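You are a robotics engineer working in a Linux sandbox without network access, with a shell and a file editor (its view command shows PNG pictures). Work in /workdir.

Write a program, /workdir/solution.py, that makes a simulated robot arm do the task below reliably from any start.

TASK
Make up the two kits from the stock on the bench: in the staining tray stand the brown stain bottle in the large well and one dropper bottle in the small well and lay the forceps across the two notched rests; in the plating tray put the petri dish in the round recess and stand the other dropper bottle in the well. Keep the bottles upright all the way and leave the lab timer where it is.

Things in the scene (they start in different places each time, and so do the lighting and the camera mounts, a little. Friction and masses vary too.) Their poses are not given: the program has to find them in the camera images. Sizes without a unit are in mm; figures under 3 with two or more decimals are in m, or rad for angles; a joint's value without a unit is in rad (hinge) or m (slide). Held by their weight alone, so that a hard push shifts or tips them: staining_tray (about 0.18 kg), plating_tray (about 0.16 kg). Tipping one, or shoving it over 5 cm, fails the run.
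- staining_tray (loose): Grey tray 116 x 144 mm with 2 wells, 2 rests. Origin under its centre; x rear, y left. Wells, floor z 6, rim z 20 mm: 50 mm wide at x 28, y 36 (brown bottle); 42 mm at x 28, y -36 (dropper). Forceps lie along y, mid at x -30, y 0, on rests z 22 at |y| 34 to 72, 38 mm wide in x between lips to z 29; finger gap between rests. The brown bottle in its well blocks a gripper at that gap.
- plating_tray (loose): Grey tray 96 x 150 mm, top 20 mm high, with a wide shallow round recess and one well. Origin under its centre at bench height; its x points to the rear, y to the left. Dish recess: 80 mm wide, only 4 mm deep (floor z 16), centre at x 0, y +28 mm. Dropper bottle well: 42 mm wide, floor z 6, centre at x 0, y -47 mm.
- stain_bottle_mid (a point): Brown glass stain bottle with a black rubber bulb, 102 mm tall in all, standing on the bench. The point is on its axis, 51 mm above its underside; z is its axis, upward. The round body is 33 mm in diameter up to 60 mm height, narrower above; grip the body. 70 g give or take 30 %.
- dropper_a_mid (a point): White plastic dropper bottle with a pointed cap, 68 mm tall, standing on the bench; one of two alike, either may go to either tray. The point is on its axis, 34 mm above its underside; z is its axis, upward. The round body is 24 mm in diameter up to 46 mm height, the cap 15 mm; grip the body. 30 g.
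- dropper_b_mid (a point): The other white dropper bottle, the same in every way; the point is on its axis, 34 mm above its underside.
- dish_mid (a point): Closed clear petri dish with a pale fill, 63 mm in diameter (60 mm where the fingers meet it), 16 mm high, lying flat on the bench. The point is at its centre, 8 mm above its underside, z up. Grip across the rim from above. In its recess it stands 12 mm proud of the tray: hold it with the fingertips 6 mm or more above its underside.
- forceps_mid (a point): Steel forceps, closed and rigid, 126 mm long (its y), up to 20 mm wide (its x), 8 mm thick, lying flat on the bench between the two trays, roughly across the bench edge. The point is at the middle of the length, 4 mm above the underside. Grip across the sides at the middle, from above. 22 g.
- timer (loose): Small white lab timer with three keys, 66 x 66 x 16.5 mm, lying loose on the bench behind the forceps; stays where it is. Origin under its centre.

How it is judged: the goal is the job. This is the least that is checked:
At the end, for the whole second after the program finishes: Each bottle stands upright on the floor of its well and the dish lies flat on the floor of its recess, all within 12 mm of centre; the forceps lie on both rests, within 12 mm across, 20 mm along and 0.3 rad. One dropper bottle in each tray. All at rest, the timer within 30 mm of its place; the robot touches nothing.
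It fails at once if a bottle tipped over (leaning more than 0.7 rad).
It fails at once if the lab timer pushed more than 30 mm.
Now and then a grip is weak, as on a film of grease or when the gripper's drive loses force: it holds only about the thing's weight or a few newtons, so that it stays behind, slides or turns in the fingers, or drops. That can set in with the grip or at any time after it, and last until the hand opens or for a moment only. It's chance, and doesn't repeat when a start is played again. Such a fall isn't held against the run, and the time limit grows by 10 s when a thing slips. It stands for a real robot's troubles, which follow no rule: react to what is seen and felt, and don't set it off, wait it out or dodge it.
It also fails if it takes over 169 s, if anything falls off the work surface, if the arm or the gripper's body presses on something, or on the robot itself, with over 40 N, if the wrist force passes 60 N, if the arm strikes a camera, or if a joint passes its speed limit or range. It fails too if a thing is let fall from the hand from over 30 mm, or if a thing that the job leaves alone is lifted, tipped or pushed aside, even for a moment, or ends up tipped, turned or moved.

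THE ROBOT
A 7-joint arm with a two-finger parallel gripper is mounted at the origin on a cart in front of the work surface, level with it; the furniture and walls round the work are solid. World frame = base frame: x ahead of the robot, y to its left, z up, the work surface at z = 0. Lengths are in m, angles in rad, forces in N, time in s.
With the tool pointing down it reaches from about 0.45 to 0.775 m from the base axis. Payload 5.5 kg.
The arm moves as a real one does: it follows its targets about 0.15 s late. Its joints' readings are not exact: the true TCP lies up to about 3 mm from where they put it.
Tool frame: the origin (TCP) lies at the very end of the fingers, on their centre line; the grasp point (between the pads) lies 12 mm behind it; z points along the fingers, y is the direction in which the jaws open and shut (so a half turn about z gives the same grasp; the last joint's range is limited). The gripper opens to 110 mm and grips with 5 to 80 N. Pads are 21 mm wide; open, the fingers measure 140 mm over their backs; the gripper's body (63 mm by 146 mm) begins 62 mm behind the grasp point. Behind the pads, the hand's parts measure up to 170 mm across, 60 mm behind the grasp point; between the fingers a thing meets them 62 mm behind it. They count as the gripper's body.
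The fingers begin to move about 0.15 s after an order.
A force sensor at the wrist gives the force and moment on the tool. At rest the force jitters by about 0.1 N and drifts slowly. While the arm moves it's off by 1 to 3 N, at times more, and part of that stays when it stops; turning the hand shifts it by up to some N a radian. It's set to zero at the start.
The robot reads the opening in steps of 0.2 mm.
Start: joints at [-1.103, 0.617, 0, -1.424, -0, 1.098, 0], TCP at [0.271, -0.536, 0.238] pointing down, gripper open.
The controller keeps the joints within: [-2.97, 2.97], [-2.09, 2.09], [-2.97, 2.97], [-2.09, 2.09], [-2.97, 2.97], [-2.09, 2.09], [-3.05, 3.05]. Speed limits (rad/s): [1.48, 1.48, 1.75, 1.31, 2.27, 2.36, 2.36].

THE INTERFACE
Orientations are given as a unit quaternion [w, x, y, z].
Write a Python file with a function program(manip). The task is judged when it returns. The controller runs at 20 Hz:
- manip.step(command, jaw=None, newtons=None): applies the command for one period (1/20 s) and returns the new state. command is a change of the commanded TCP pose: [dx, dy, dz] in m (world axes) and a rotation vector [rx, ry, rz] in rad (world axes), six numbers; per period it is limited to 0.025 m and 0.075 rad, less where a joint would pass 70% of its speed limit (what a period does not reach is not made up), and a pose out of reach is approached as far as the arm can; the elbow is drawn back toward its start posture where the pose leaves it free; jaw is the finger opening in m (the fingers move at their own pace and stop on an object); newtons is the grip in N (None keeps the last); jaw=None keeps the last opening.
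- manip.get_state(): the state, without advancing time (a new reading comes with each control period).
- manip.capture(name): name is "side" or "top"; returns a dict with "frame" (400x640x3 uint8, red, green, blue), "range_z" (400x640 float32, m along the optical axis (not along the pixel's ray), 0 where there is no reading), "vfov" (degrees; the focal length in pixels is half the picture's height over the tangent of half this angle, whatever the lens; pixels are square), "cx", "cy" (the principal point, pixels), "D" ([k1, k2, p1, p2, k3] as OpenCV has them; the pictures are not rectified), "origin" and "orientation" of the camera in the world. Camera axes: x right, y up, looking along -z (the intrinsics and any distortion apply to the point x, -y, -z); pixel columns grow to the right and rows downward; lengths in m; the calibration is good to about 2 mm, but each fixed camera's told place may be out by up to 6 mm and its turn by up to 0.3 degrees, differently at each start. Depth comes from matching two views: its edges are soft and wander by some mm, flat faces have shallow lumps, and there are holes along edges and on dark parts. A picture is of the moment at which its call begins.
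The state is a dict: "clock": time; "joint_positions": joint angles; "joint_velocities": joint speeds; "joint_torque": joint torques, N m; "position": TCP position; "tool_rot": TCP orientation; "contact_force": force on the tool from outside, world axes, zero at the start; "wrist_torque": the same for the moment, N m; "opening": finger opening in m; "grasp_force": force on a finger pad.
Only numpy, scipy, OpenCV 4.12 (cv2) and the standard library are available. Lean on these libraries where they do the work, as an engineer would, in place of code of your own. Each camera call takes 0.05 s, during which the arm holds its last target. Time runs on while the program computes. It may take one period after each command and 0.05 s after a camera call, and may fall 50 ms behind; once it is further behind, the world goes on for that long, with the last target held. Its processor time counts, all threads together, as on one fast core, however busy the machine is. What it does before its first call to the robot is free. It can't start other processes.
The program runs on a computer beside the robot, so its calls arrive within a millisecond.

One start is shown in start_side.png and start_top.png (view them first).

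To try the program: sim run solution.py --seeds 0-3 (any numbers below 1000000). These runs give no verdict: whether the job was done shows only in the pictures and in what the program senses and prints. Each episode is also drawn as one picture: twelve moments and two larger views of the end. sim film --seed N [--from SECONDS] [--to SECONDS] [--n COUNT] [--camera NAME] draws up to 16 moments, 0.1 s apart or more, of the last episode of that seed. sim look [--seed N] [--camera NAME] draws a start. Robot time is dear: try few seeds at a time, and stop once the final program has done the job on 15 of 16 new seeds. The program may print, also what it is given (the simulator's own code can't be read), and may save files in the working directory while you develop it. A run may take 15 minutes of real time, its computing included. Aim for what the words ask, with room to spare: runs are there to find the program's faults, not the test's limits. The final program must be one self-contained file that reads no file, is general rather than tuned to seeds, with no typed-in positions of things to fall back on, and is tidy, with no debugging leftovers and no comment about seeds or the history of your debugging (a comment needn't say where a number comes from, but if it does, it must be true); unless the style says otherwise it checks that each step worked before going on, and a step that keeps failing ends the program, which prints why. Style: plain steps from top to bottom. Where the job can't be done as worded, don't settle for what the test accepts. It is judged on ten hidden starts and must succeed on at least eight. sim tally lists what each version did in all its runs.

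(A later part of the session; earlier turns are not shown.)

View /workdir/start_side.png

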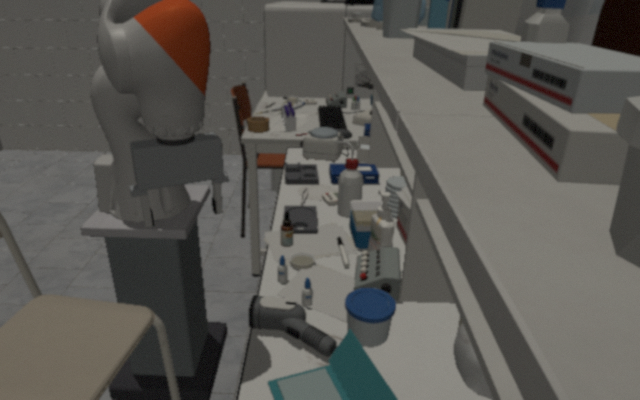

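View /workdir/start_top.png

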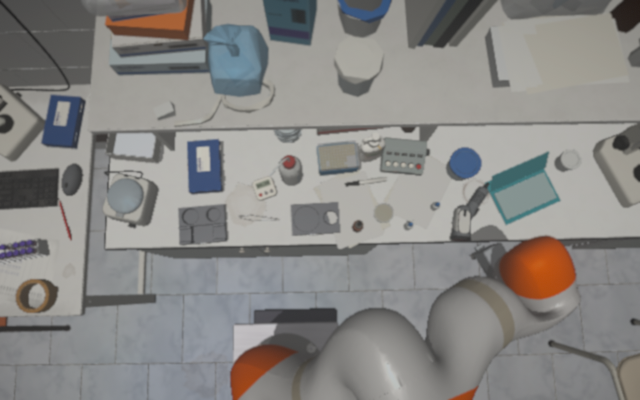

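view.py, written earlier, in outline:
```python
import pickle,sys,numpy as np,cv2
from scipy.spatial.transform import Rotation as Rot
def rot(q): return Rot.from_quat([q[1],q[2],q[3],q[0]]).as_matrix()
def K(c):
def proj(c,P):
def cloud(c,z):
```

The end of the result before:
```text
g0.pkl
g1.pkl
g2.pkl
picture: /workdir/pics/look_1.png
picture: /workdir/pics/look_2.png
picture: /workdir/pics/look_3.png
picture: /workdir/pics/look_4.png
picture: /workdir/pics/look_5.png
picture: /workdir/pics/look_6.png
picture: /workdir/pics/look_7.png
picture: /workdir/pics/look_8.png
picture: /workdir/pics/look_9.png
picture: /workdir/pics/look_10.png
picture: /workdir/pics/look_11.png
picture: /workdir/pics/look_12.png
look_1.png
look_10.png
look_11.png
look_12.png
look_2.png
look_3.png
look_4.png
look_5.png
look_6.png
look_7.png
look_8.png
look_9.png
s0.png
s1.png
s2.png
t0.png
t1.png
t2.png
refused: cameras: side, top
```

```bash
cd /workdir; python3 -c "
import cv2,numpy as np
L=[cv2.imread(f'pics/look_{i}.png') for i in range(1,13)];print(L[0].shape)
L=[cv2.resize(a[150:260,160:490],None,fx=2.8,fy=2.8,interpolation=cv2.INTER_CUBIC) for a in L]
cv2.imwrite('pics/m.png',np.vstack([np.hstack(L[i:i+2]) for i in range(0,12,2)]))
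from view import *
d=pickle.load(open('data/g0.pkl','rb'))
im,z=avg(d['top']);P=cloud(d['top'][0],z)
H=np.full((240,600),-.05)
ok=z>0
i=((0.95-P[...,0])/.0025).astype(int);j=((.75-P[...,1])/.0025).astype(int);ok&=(i>=0)&(i<240)&(j>=0)&(j<600)
np.maximum.at(H,(i[ok],j[ok]),P[...,2][ok])
H=cv2.dilate(H,np.ones((2,2)))
h=cv2.resize(cv2.applyColorMap(np.clip(H/.5*255,0,255).astype('u1'),cv2.COLORMAP_TURBO),None,fx=3,fy=3,interpolation=0)
for x in np.arange(.4,.95,.1): r=int((.95-x)/.0025*3);cv2.line(h,(0,r),(1800,r),(255,255,255));cv2.putText(h,'%.1f'%x,(0,r),0,.5,(255,255,255))
for y in np.arange(-.7,.75,.1): r=int((.75-y)/.0025*3);cv2.line(h,(r,0),(r,720),(155,155,155));cv2.putText(h,'%.1f'%y,(r,710),0,.5,(255,255,255))
cv2.imwrite('pics/h.png',h)
for v in range(100,140,3): print(v,P[v,330].round(3),P[v,200].round(3))
f=np.array([c['frame'] for c in d['top']],float);print(f.std(0).mean(), np.array([c['range_z'] for c in d['top']])[:,200:240,270:290].std(0).mean())
"
```

View /workdir/pics/m.png

View /workdir/pics/h.png

```text
(400, 640, 3)
100 [ 0.654 -0.111  0.53 ] [0.654 0.164 0.528]
103 [ 0.648 -0.111  0.529] [0.648 0.164 0.528]
106 [ 0.642 -0.111  0.528] [0.641 0.164 0.528]
109 [ 0.635 -0.111  0.527] [0.635 0.163 0.527]
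112 [ 0.628 -0.111  0.528] [0.628 0.163 0.527]
115 [ 0.622 -0.111  0.527] [0.621 0.163 0.527]
118 [ 0.615 -0.111  0.527] [0.614 0.162 0.528]
121 [ 0.608 -0.111  0.529] [0.605 0.16  0.536]
124 [ 0.602 -0.111  0.528] [0.597 0.159 0.538]
127 [ 0.595 -0.111  0.528] [0.594 0.161 0.53 ]
130 [ 0.59  -0.111  0.524] [0.594 0.166 0.51 ]
133 [ 0.257 -0.085  1.466] [0.669 0.227 0.274]
136 [ 0.733 -0.124  0.064] [0.748 0.293 0.018]
139 [ 0.741 -0.125  0.011] [0.74  0.294 0.012]
0.33702592181968755 0.015262098
```

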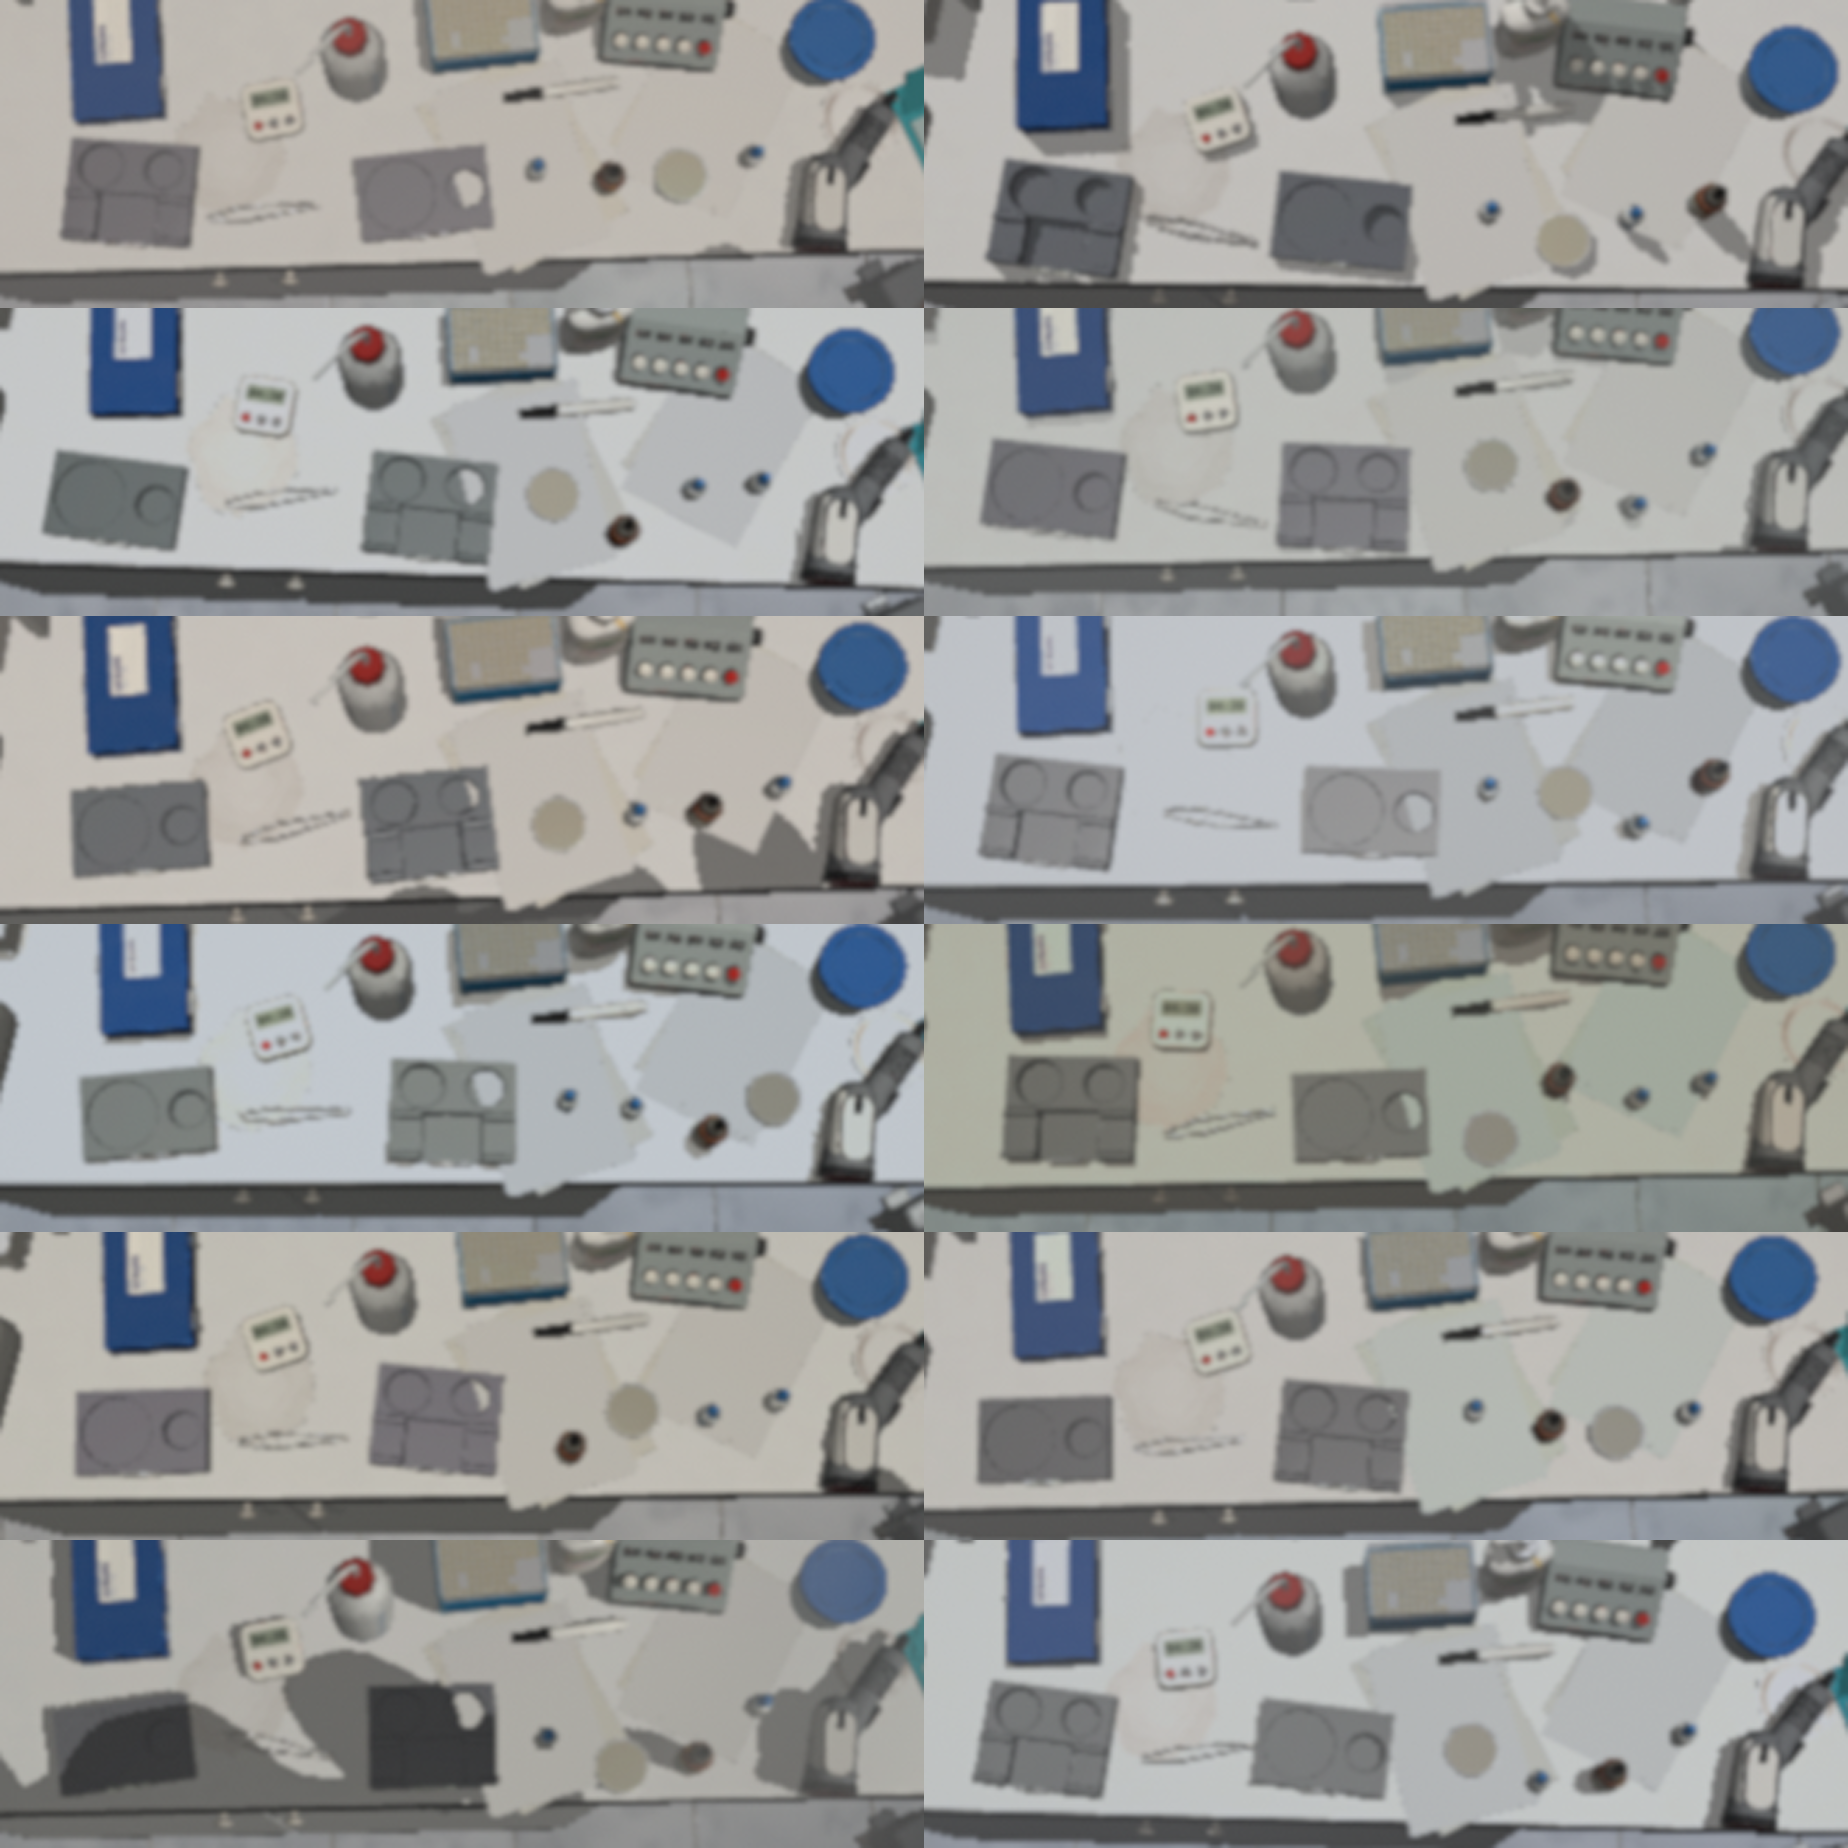

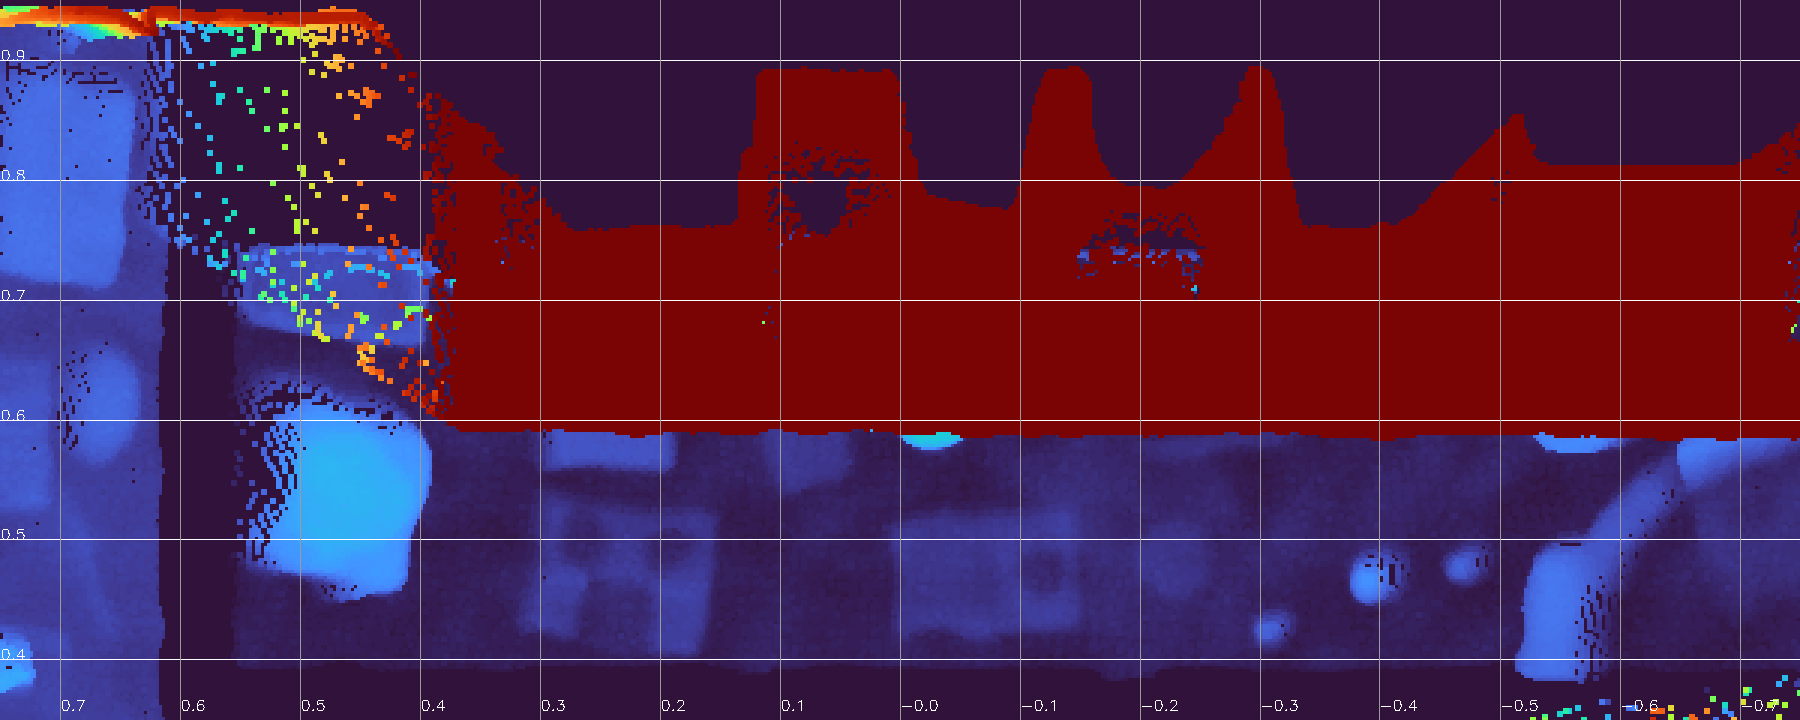

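```bash
cd /workdir; cat > ex.py <<'E'
import numpy as np, pickle
from scipy.spatial.transform import Rotation as Rot
def ori(yaw,tilt=0): return Rot.from_euler('x',tilt)*Rot.from_euler('z',yaw)*Rot.from_matrix([[0,1,0],[1,0,0],[0,0,-1]])
def R(s): q=s['tool_rot']; return Rot.from_quat([*q[1:],q[0]])
def program(m):
    s=m.get_state(); cur=[s['position'].copy(),R(s)]; log=[]; d={'shots':[]}
    def move(p,r,jaw=None,v=.25):
        dp=np.array(p)-cur[0]; dr=(r*cur[1].inv()).as_rotvec()
        n=int(20*1.5*max(np.linalg.norm(dp)/v,np.linalg.norm(dr)/.9,.2))+1
        t=np.linspace(0,1,n+1)
        for w in np.diff(3*t*t-2*t**3): log.append(m.step(np.r_[dp*w,dr*w],jaw))
        cur[:]=[np.array(p),r]
        for i in range(10): s=m.step(np.zeros(6)); log.append(s)
        print(round(s['clock'],1),p,(s['position']-p).round(4),(R(s)*r.inv()).as_rotvec().round(4),s['joint_positions'].round(2),s['contact_force'].round(1),s['opening'])
    def shot(n=2):
        d['shots'].append({'state':m.get_state(),**{c:[m.capture(c) for _ in range(n)] for c in('top','side')}})
    def jaw(w):
        o=[]
        for i in range(24): s=m.step(np.zeros(6),w,20); o.append((round(s['opening']*1000,1),round(s['grasp_force'],1)))
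        return o
    shot(6)
    move([.45,-.33,.2],ori(0,.7),0.06); move([.47,-.33,.14],ori(0,.7)); shot(); print(jaw(0)); shot()
    move([.47,.1,.14],ori(0,.7),.06); move([.47,.1,.07],ori(0,.7)); shot(); jaw(0); shot()
    move([.47,.1,.14],ori(0),.11); jaw(.11); shot()
    d['log']=log
    pickle.dump(d,open('data/e%d.pkl'%round(d['shots'][0]['top'][0]['origin'][2]*1e5),'wb'))
E
sim run ex.py --seeds 11 ; sim run ex.py --seeds 20 | head -3; ls data
```

```text
seed 11: ran (15.41 s, 0.06 s of it while the program computed)
  peaks (forces smoothed over 0.04 s; joint_speed as a share of its limit): {'wrist_N': 2.53, 'joint_speed': 0.69}
  printed:
    2.8 [0.45, -0.33, 0.2] [ 0. -0.  0.] [-0.0001 -0.      0.    ] [-0.93  0.92  0.14 -1.17  0.35  1.59  0.67] [-0.1 -0.4 -0.1] 0.060003
    3.7 [0.47, -0.33, 0.14] [-0. -0.  0.] [-0.  0. -0.] [-0.92  1.04  0.17 -1.12  0.32  1.52  0.68] [-0.2 -0.2  0.1] 0.060003
    [(60.0, 0.0), (60.0, 0.0), (60.0, 0.0), (51.0, 0.0), (34.0, 0.0), (15.0, 0.0), (5.3, 0.0), (1.8, 0.0), (0.7, 0.0), (0.5, 0.0), (0.5, 0.0), (0.5, 0.0), (0.5, 0.0), (0.5, 0.0), (0.5, 0.0), (0.5, 0.0), (0.5, 0.0), (0.5, 0.0), (0.5, 0.0), (0.5, 0.0), (0.5, 0.0), (0.5, 0.0), (0.5, 0.0), (0.5, 0.0)]
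    8.4 [0.47, 0.1, 0.14] [-0. -0.  0.] [-0.  0.  0.] [-0.51  0.71  0.43 -1.9   0.6   0.8   0.94] [-0.  -0.4 -0.1] 0.060003
    9.3 [0.47, 0.1, 0.07] [-0. -0.  0.] [-0.  0.  0.] [-0.51  0.87  0.42 -1.88  0.6   0.68  0.85] [ 0.  -0.3  0.1] 0.060003
    12.7 [0.47, 0.1, 0.14] [-0.     -0.     -0.0004] [0.0036 0.0001 0.    ] [ 0.26  0.54 -0.06 -1.88  0.05  0.73  1.73] [-0.2  0.1  0.1] 0.109917
seed 11 drawn, picture: /workdir/pics/film_7_11.png
1 run
seed 20: ran (15.35 s)
  peaks (forces smoothed over 0.04 s; joint_speed as a share of its limit): {'wrist_N': 2.53, 'joint_speed': 0.69}
  printed:
e145946.pkl
e148561.pkl
g0.pkl
g1.pkl
g2.pkl
```

```bash
cd /workdir; cat > v2.py <<'E'
from view import *
import glob
rows=[]
for f in sorted(glob.glob('data/e*.pkl')):
    d=pickle.load(open(f,'rb'))
    for cam in('top','side'):
        r=[]
        for s in d['shots'][1:]:
            c=s[cam][0]; uv=proj(c,s['state']['position']); im=c['frame'][...,::-1]
            u,v=uv.round().astype(int); im=cv2.copyMakeBorder(im,50,50,50,50,0)
            a=cv2.resize(im[v+50-40:v+50+32,u+50-36:u+50+36],None,fx=5,fy=5,interpolation=cv2.INTER_CUBIC)
            cv2.circle(a,(int((uv[0]-u+36.5)*5),int((uv[1]-v+40.5)*5)),2,(0,0,255),-1); r.append(a)
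        rows.append(np.hstack(r))
cv2.imwrite('pics/m.png',np.vstack(rows))
E
python3 v2.py
```

View /workdir/pics/m.png

View /workdir/pics/film_7_11.png

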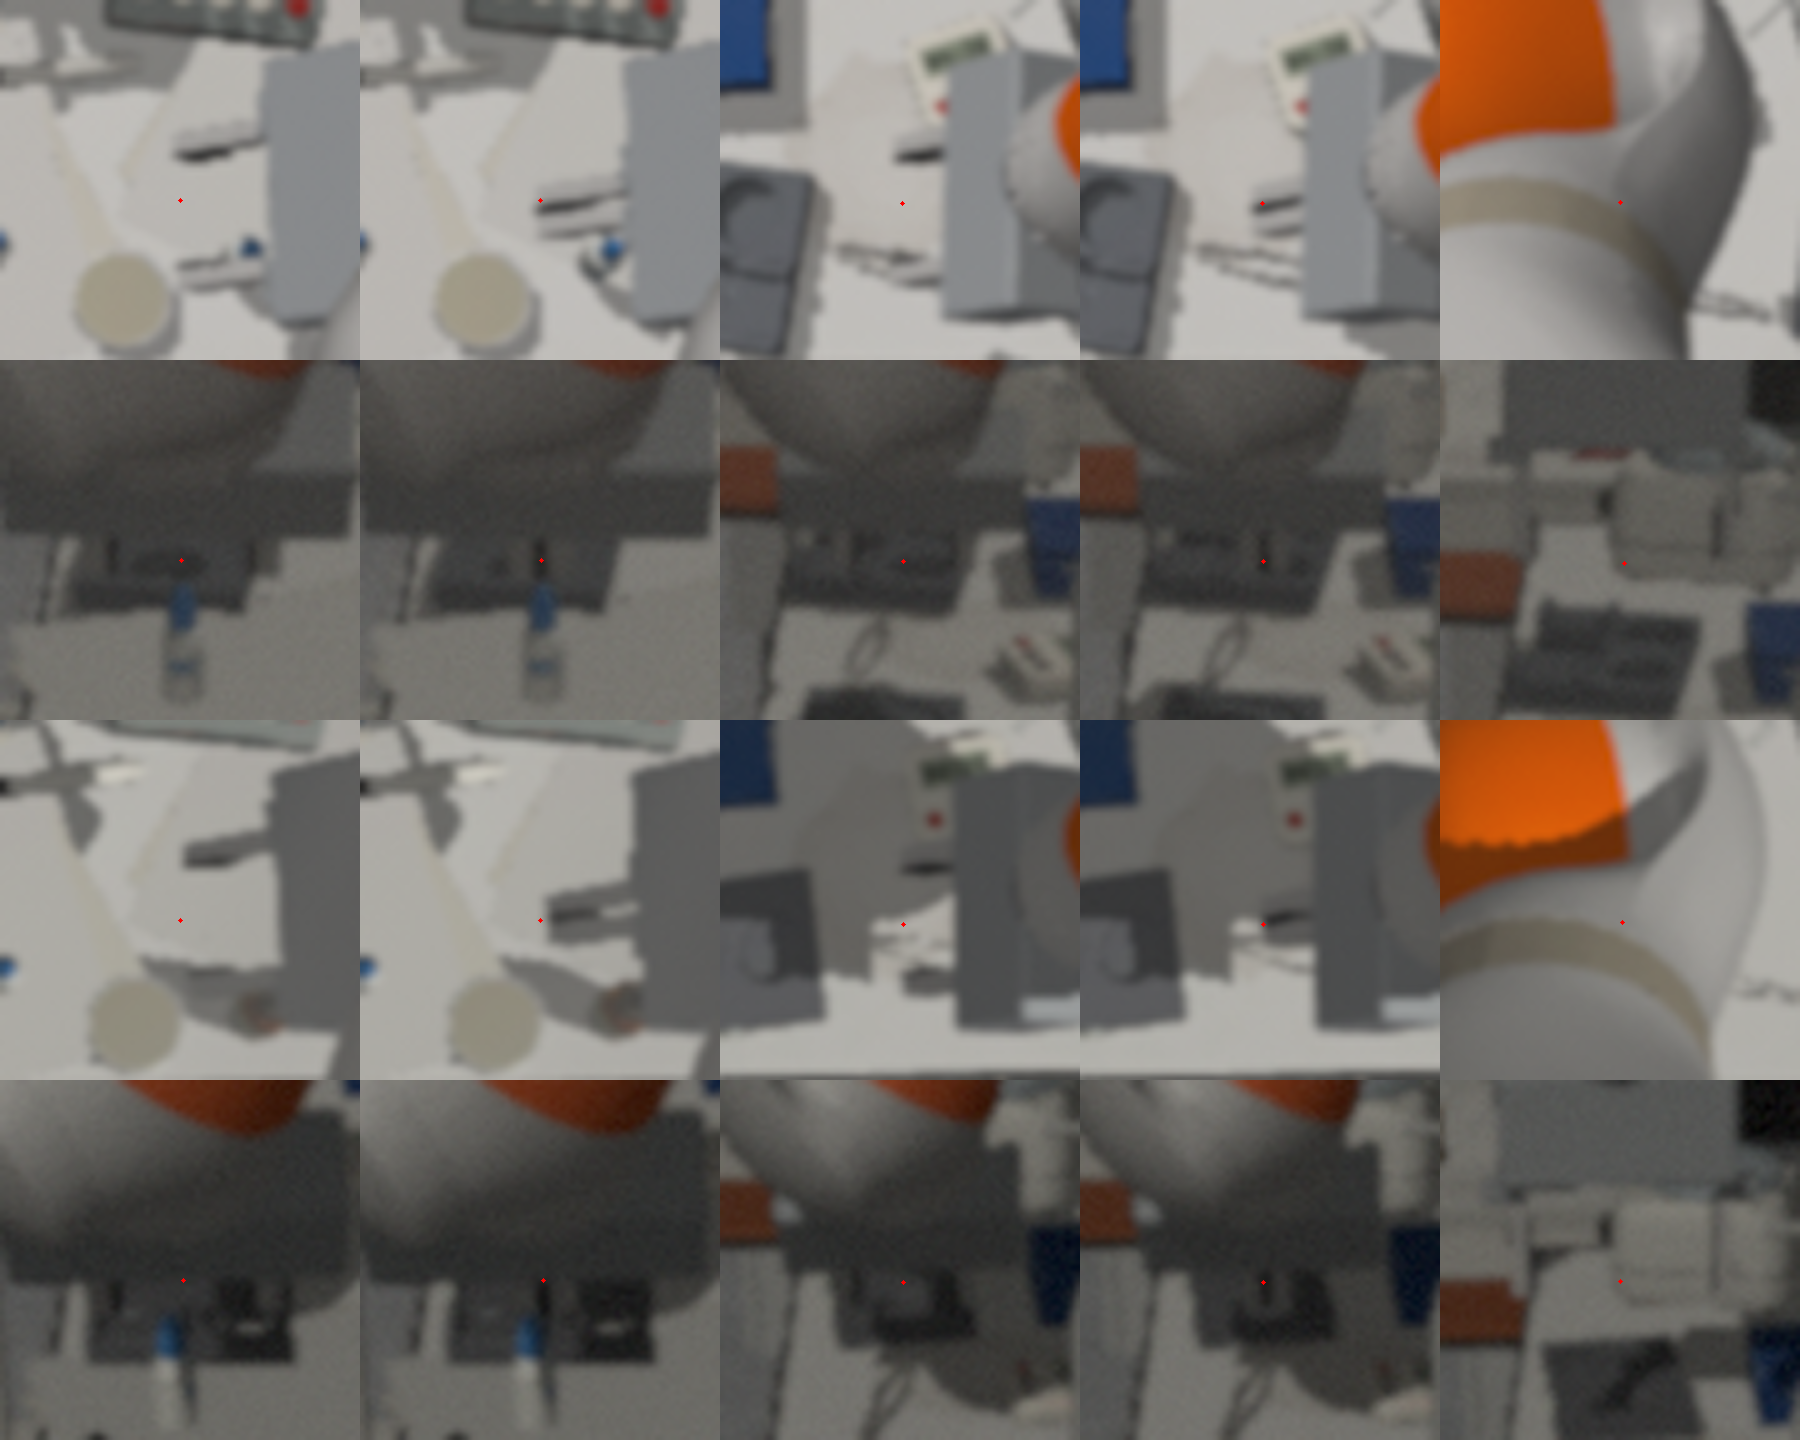

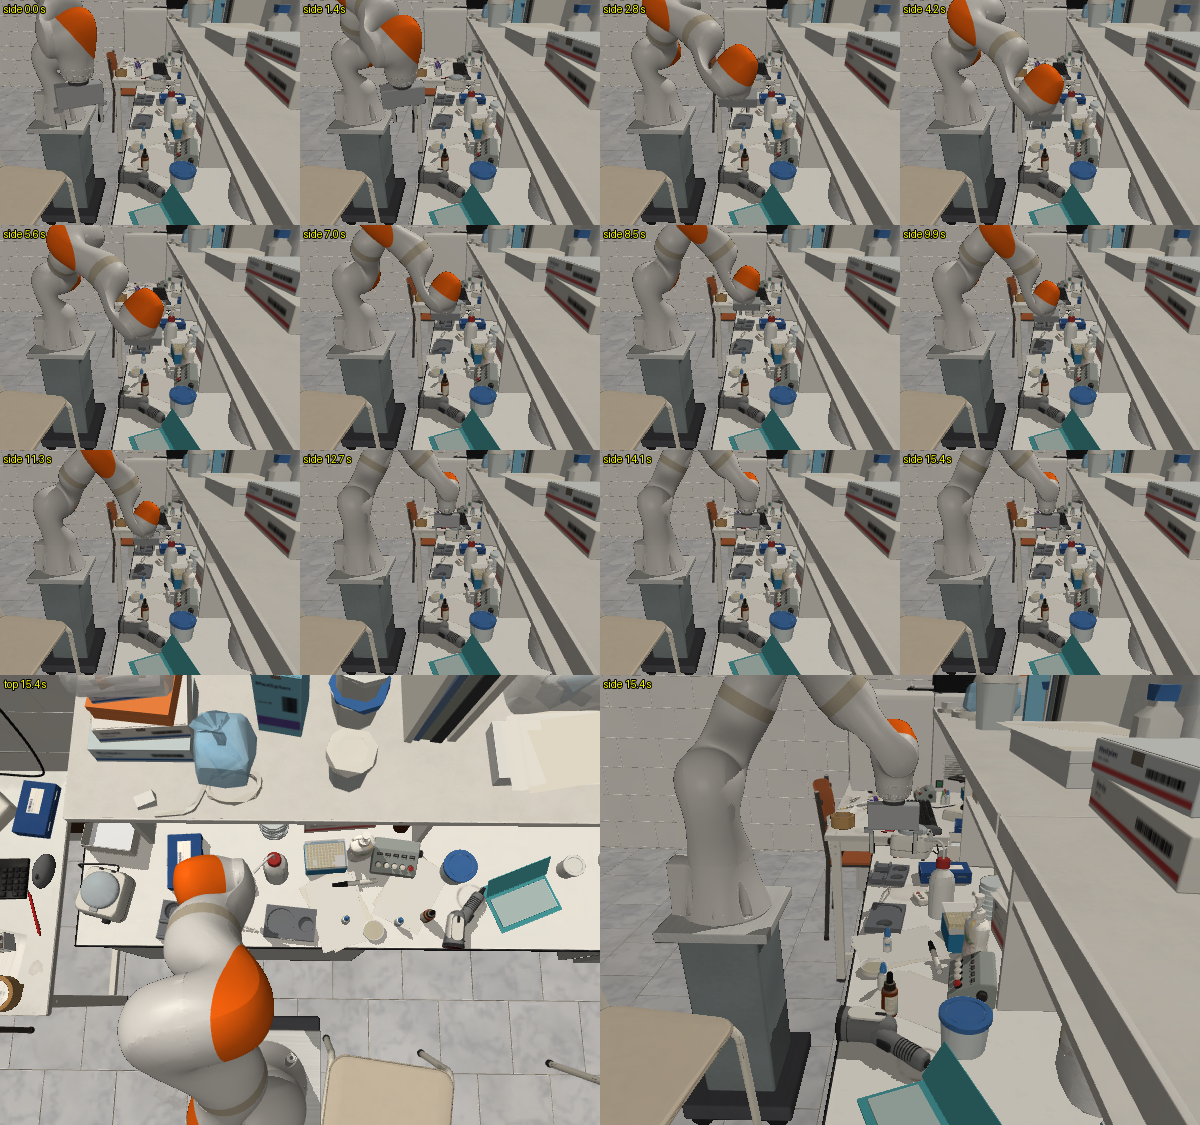

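```bash
cd /workdir; cat > ex.py <<'E'
import numpy as np, pickle
from scipy.spatial.transform import Rotation as Rot
def ori(yaw,tilt=0): return Rot.from_euler('z',yaw)*Rot.from_euler('x',tilt)*Rot.from_matrix([[0,1,0],[1,0,0],[0,0,-1]])
def R(s): q=s['tool_rot']; return Rot.from_quat([*q[1:],q[0]])
def program(m):
    s=m.get_state(); cur=[s['position'].copy(),R(s)]; log=[]; d={'shots':[]}
    def move(p,r,jaw=None,v=.3):
        dp=np.array(p)-cur[0]; dr=(r*cur[1].inv()).as_rotvec()
        n=int(20*1.5*max(np.linalg.norm(dp)/v,np.linalg.norm(dr)/.8,.2))+1
        t=np.linspace(0,1,n+1)
        for w in np.diff(3*t*t-2*t**3): log.append(m.step(np.r_[dp*w,dr*w],jaw))
        cur[:]=[np.array(p),r]
        for i in range(7): s=m.step(np.zeros(6)); log.append(s)
        print(round(s['clock'],1),p,(s['position']-p).round(4),s['joint_positions'].round(2))
    def shot(n=1):
        d['shots'].append({'state':m.get_state(),**{c:[m.capture(c) for _ in range(n)] for c in('top',)}})
    shot(8)
    move([.44,-.42,.2],ori(.15,.9),0)
    for y in (-.42,-.29,-.16,-.03,.1,.23):
        move([.45,y,.14],ori(.15,.9)); shot()
    if int(d['shots'][0]['top'][0]['origin'][2]*1e5)%2:
      move([.45,.1,.16],ori(0,0))
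      for y in (.1,-.03,-.16):
        move([.45,y,.14],ori(-.15,-.9)); shot()
    d['log']=log
    pickle.dump(d,open('data/c%d.pkl'%round(d['shots'][0]['top'][0]['origin'][2]*1e5),'wb'))
E
sim run ex.py --seeds 12-17 | cut -c1-150 | head -48; sim run ex.py --seeds 20 | head -2; ls data
```

```text
seed 12: ran (16.5 s)
  peaks (forces smoothed over 0.04 s; joint_speed as a share of its limit): {'wrist_N': 2.96, 'joint_speed': 0.7}
  printed:
    2.5 [0.44, -0.42, 0.2] [-0.0025 -0.0012  0.0001] [-1.03  1.32  0.41 -0.51  0.11  2.09  0.67]
    3.2 [0.45, -0.42, 0.14] [-0.0025 -0.0011  0.0003] [-1.01  1.43  0.4  -0.43  0.09  2.06  0.64]
    4.3 [0.45, -0.29, 0.14] [-0.0017 -0.0336  0.0001] [-1.02  1.19  0.4  -0.97  0.15  1.74  0.66]
    5.4 [0.45, -0.16, 0.14] [-0.0017 -0.034   0.0001] [-0.94  1.01  0.39 -1.37  0.27  1.47  0.68]
    6.5 [0.45, -0.03, 0.14] [-0.0017 -0.034   0.0001] [-0.82  0.9   0.41 -1.64  0.39  1.24  0.71]
    7.6 [0.45, 0.1, 0.14] [-0.0017 -0.034   0.0001] [-0.66  0.84  0.47 -1.81  0.53  1.03  0.77]
    8.7 [0.45, 0.23, 0.14] [-0.0017 -0.034   0.0001] [-0.47  0.84  0.55 -1.88  0.66  0.83  0.84]
    10.8 [0.45, 0.1, 0.16] [-0.0017 -0.0338  0.0001] [ 0.16  0.45 -0.   -1.94 -0.01  0.75  1.73]
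    12.9 [0.45, 0.1, 0.14] [-0.0017 -0.0338  0.0001] [ 0.75  0.89 -0.31 -1.63 -0.47  1.29  2.49]
    14.1 [0.45, -0.03, 0.14] [-0.0017 -0.0337  0.0001] [ 0.62  0.84 -0.4  -1.8  -0.59  1.07  2.42]
    15.2 [0.45, -0.16, 0.14] [-0.0018 -0.0337  0.0001] [ 0.44  0.83 -0.49 -1.87 -0.72  0.87  2.35]
seed 13: ran (16.5 s)
  peaks (forces smoothed over 0.04 s; joint_speed as a share of its limit): {'wrist_N': 2.96, 'joint_speed': 0.7}
  printed:
    2.5 [0.44, -0.42, 0.2] [-0.0025 -0.0012  0.    ] [-1.03  1.32  0.41 -0.51  0.11  2.09  0.67]
    3.2 [0.45, -0.42, 0.14] [-0.0025 -0.0011  0.0003] [-1.01  1.43  0.4  -0.43  0.09  2.06  0.64]
    4.3 [0.45, -0.29, 0.14] [-0.0017 -0.0336  0.0001] [-1.02  1.19  0.4  -0.97  0.16  1.74  0.66]
    5.4 [0.45, -0.16, 0.14] [-0.0017 -0.034   0.0001] [-0.94  1.01  0.39 -1.37  0.27  1.47  0.68]
    6.5 [0.45, -0.03, 0.14] [-0.0017 -0.034   0.0001] [-0.82  0.9   0.41 -1.64  0.39  1.24  0.71]
    7.6 [0.45, 0.1, 0.14] [-0.0017 -0.0339  0.0001] [-0.66  0.84  0.47 -1.81  0.53  1.03  0.77]
    8.7 [0.45, 0.23, 0.14] [-0.0018 -0.034   0.0001] [-0.47  0.84  0.55 -1.88  0.66  0.83  0.84]
    10.8 [0.45, 0.1, 0.16] [-0.0017 -0.0338  0.    ] [ 0.16  0.45 -0.   -1.94 -0.01  0.75  1.73]
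    12.9 [0.45, 0.1, 0.14] [-0.0017 -0.0338  0.    ] [ 0.75  0.89 -0.31 -1.63 -0.47  1.29  2.49]
    14.1 [0.45, -0.03, 0.14] [-0.0017 -0.0337  0.0001] [ 0.62  0.84 -0.4  -1.8  -0.59  1.07  2.42]
    15.2 [0.45, -0.16, 0.14] [-0.0018 -0.0337  0.0001] [ 0.44  0.83 -0.49 -1.87 -0.72  0.87  2.35]
seed 14: ran (10.05 s)
  peaks (forces smoothed over 0.04 s; joint_speed as a share of its limit): {'wrist_N': 2.95, 'joint_speed': 0.7}
  printed:
    2.5 [0.44, -0.42, 0.2] [-0.0025 -0.0012  0.0001] [-1.03  1.32  0.41 -0.51  0.11  2.09  0.67]
    3.2 [0.45, -0.42, 0.14] [-0.0025 -0.0011  0.0003] [-1.01  1.43  0.4  -0.43  0.09  2.06  0.64]
    4.3 [0.45, -0.29, 0.14] [-0.0017 -0.0336  0.0001] [-1.02  1.19  0.4  -0.97  0.15  1.74  0.66]
    5.4 [0.45, -0.16, 0.14] [-0.0017 -0.034   0.0001] [-0.94  1.01  0.39 -1.37  0.27  1.47  0.68]
    6.5 [0.45, -0.03, 0.14] [-0.0017 -0.034   0.0001] [-0.82  0.9   0.41 -1.64  0.39  1.24  0.71]
    7.6 [0.45, 0.1, 0.14] [-0.0017 -0.0339  0.0001] [-0.66  0.84  0.47 -1.81  0.53  1.03  0.77]
    8.7 [0.45, 0.23, 0.14] [-0.0017 -0.034   0.0001] [-0.47  0.84  0.55 -1.88  0.66  0.83  0.84]
seed 15: ran (16.5 s)
  peaks (forces smoothed over 0.04 s; joint_speed as a share of its limit): {'wrist_N': 2.96, 'joint_speed': 0.7}
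  printed:
    2.5 [0.44, -0.42, 0.2] [-0.0025 -0.0012  0.0001] [-1.03  1.32  0.41 -0.51  0.11  2.09  0.67]
    3.2 [0.45, -0.42, 0.14] [-0.0024 -0.0011  0.0003] [-1.01  1.43  0.4  -0.43  0.09  2.06  0.64]
    4.3 [0.45, -0.29, 0.14] [-0.0017 -0.0336  0.0001] [-1.02  1.19  0.4  -0.97  0.16  1.74  0.66]
    5.4 [0.45, -0.16, 0.14] [-0.0017 -0.034   0.0001] [-0.94  1.01  0.39 -1.37  0.27  1.47  0.68]
    6.5 [0.45, -0.03, 0.14] [-0.0017 -0.034   0.0001] [-0.82  0.9   0.41 -1.64  0.39  1.24  0.71]
    7.6 [0.45, 0.1, 0.14] [-0.0017 -0.0339  0.0001] [-0.66  0.84  0.47 -1.81  0.53  1.03  0.77]
    8.7 [0.45, 0.23, 0.14] [-0.0017 -0.0339  0.0001] [-0.47  0.84  0.55 -1.88  0.66  0.83  0.84]
seed 20: ran (10.05 s)
  peaks (forces smoothed over 0.04 s; joint_speed as a share of its limit): {'wrist_N': 2.95, 'joint_speed': 0.7}
c145703.pkl
c145872.pkl
c145951.pkl
c146810.pkl
c148561.pkl
c149038.pkl
c149108.pkl
e145946.pkl
e148561.pkl
g0.pkl
g1.pkl
g2.pkl
```

```bash
cd /workdir; cat > v3.py <<'E'
from view import *
import glob
rows=[]
for f in sorted(glob.glob('data/c*.pkl')):
    d=pickle.load(open(f,'rb')); r=[]
    for s in d['shots'][1:]:
        c=s['top'][0]; st=s['state']; R=rot(st['tool_rot']); p=st['position']
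        p=p+R[:,0]*.0105*np.sign(R[2,0])
        a,b=np.meshgrid(np.arange(-.03,.07,.0005),np.arange(-.04,.04,.0005))
        uv=proj(c,p-a[...,None]*R[:,2]+b[...,None]*R[:,1]).astype('f4')
        im=cv2.remap(c['frame'][...,::-1],uv,None,cv2.INTER_CUBIC); cv2.circle(im,(60,80),1,(0,0,255),-1); r.append(im)
    while len(r)<9: r.append(r[0]*0)
    rows.append(np.hstack(r))
cv2.imwrite('pics/m.png',np.vstack(rows))
rows=[]
for f in sorted(glob.glob('data/[ceg]*.pkl')):
    d=pickle.load(open(f,'rb')); cs=d['top'] if 'top' in d else d['shots'][0]['top']
    im,z=avg(cs); c=cs[0]; h=cloud(c,z)[...,2]; h[z==0]=-1
    x,y=np.meshgrid(np.arange(.58,.38,-.001),np.arange(.36,-.56,-.001),indexing='ij')
    uv=proj(c,np.dstack([x,y,x*0+.01])).astype('f4')
    a=cv2.remap(im[...,::-1].astype('u1'),uv,None,cv2.INTER_CUBIC); H=cv2.remap(h.astype('f4'),uv,None,cv2.INTER_LINEAR)
    H=H-np.median(H)
    rows.append(np.hstack([a,cv2.applyColorMap(np.clip((H+.01)/.06*255,0,255).astype('u1'),cv2.COLORMAP_TURBO)]))
cv2.imwrite('pics/h.png',np.vstack(rows[:9]))
E
python3 v3.py
```

View /workdir/pics/m.png

View /workdir/pics/h.png

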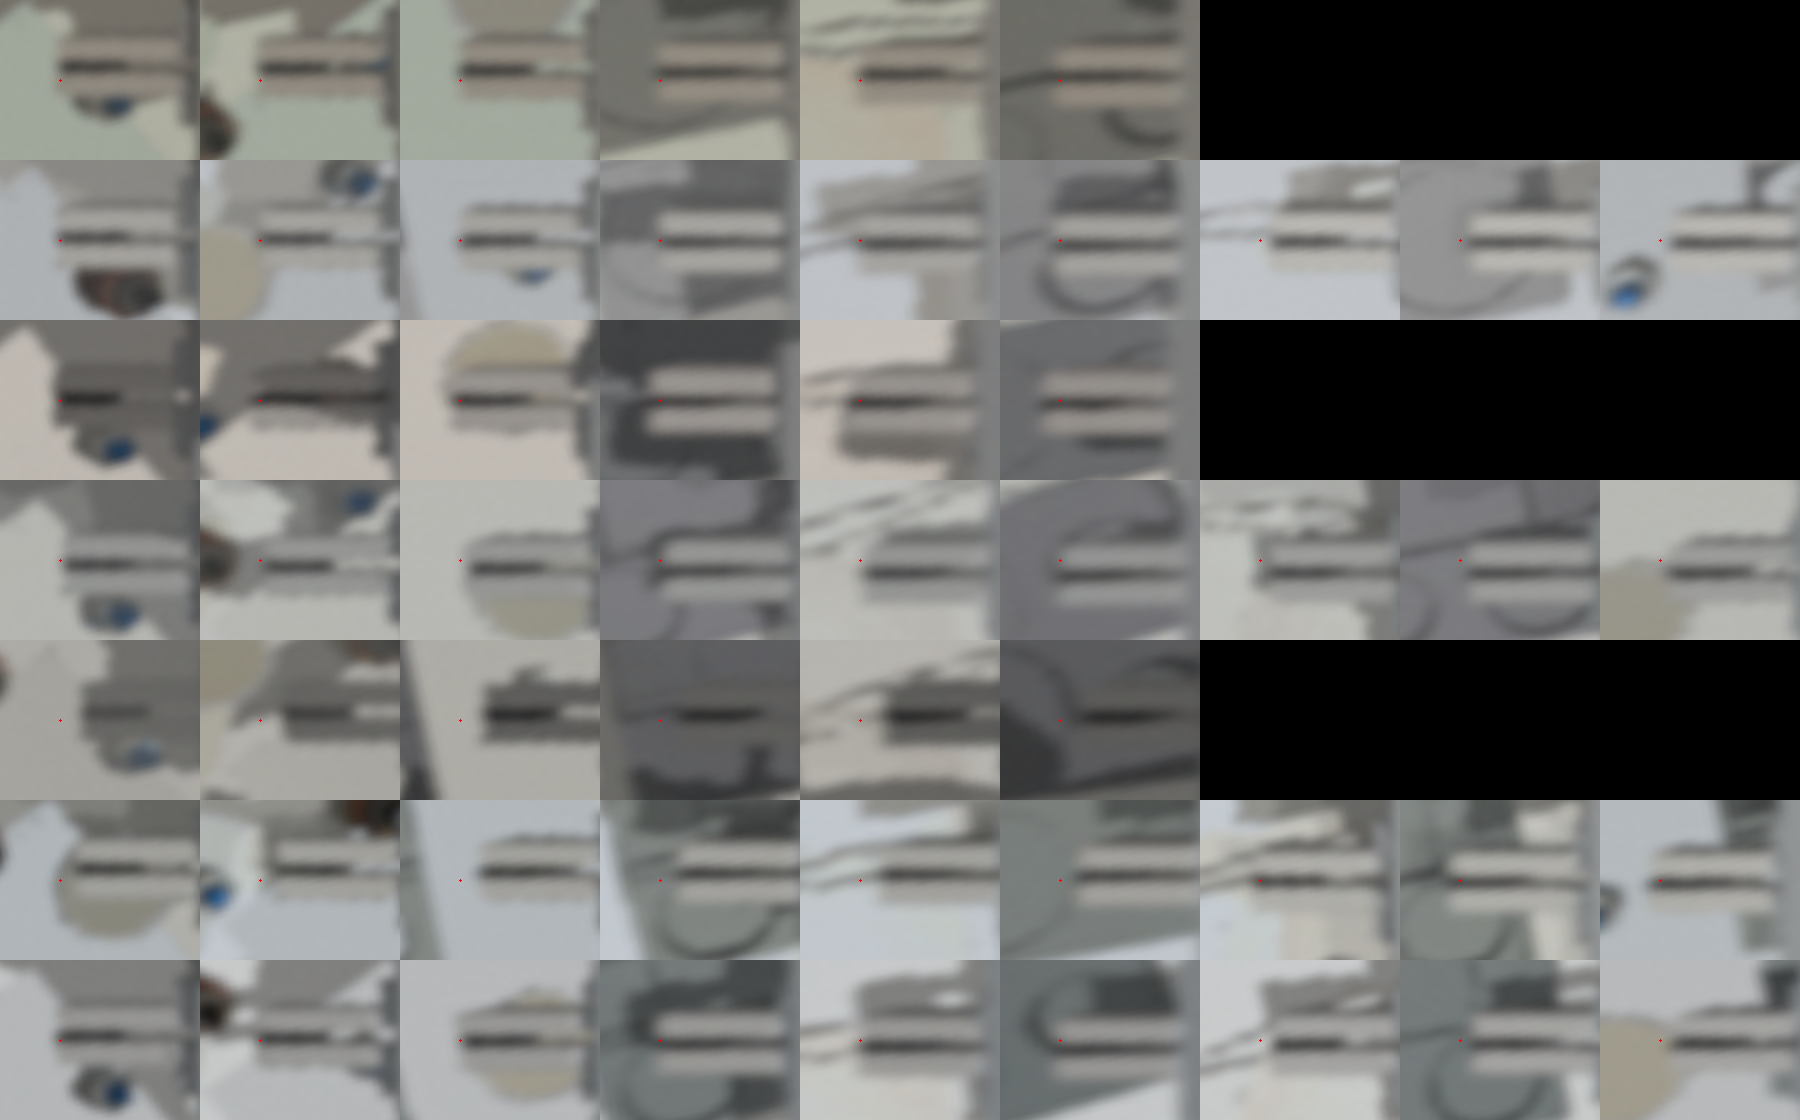

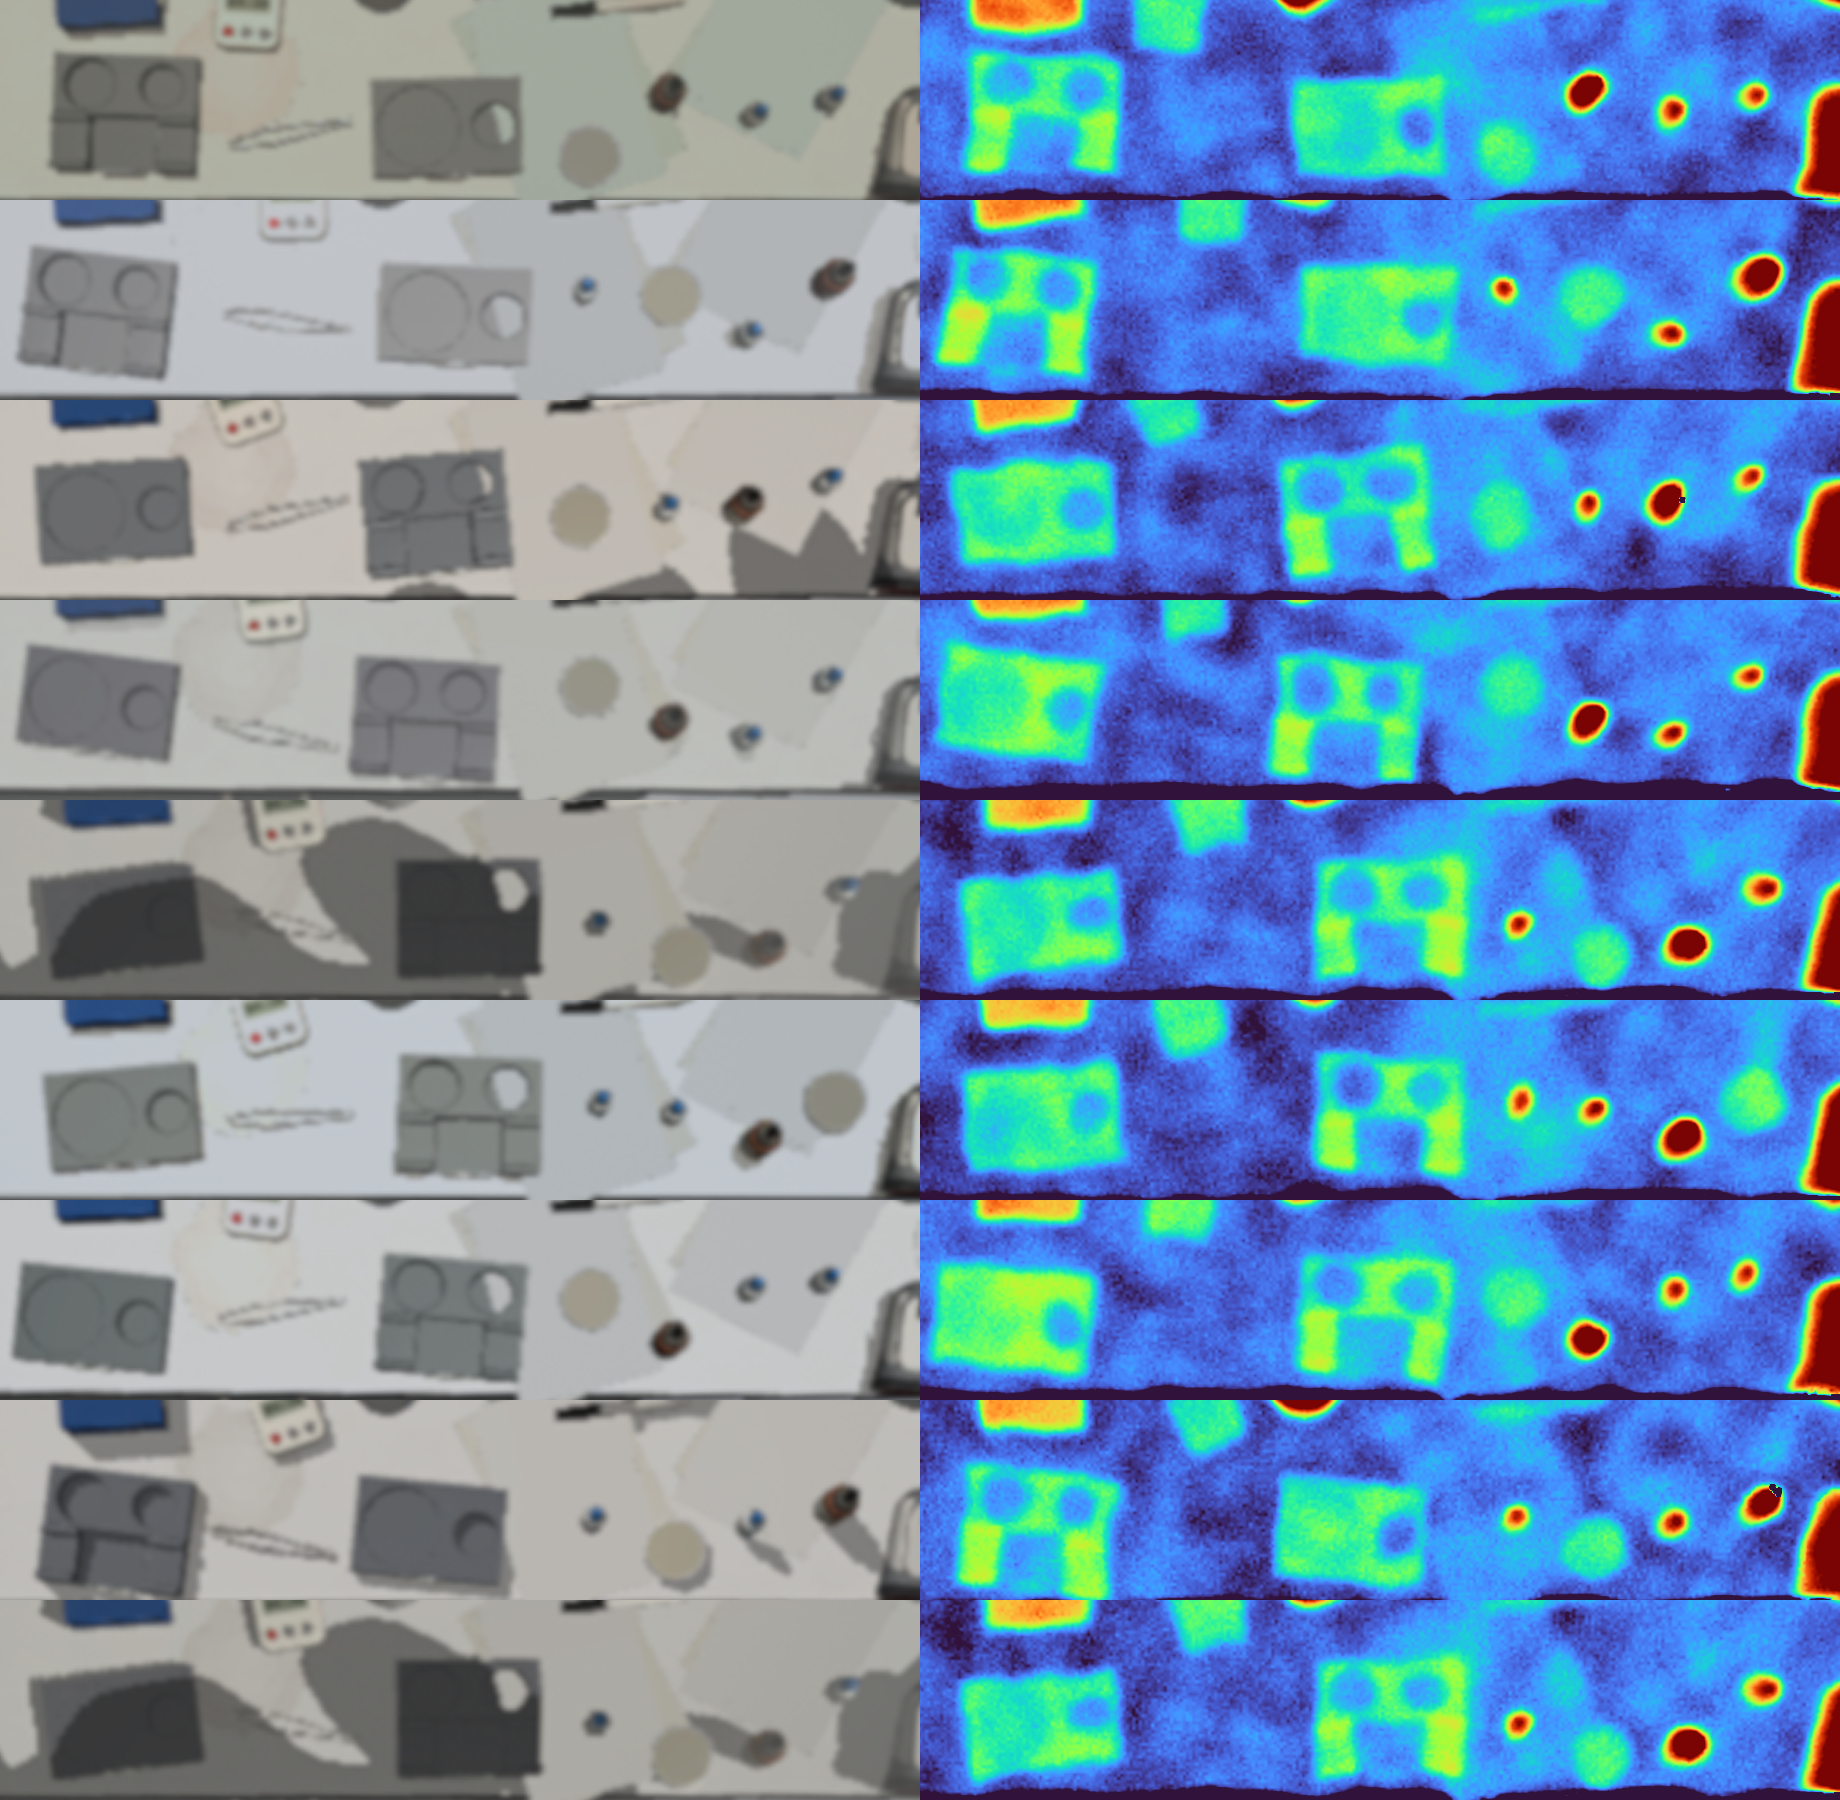

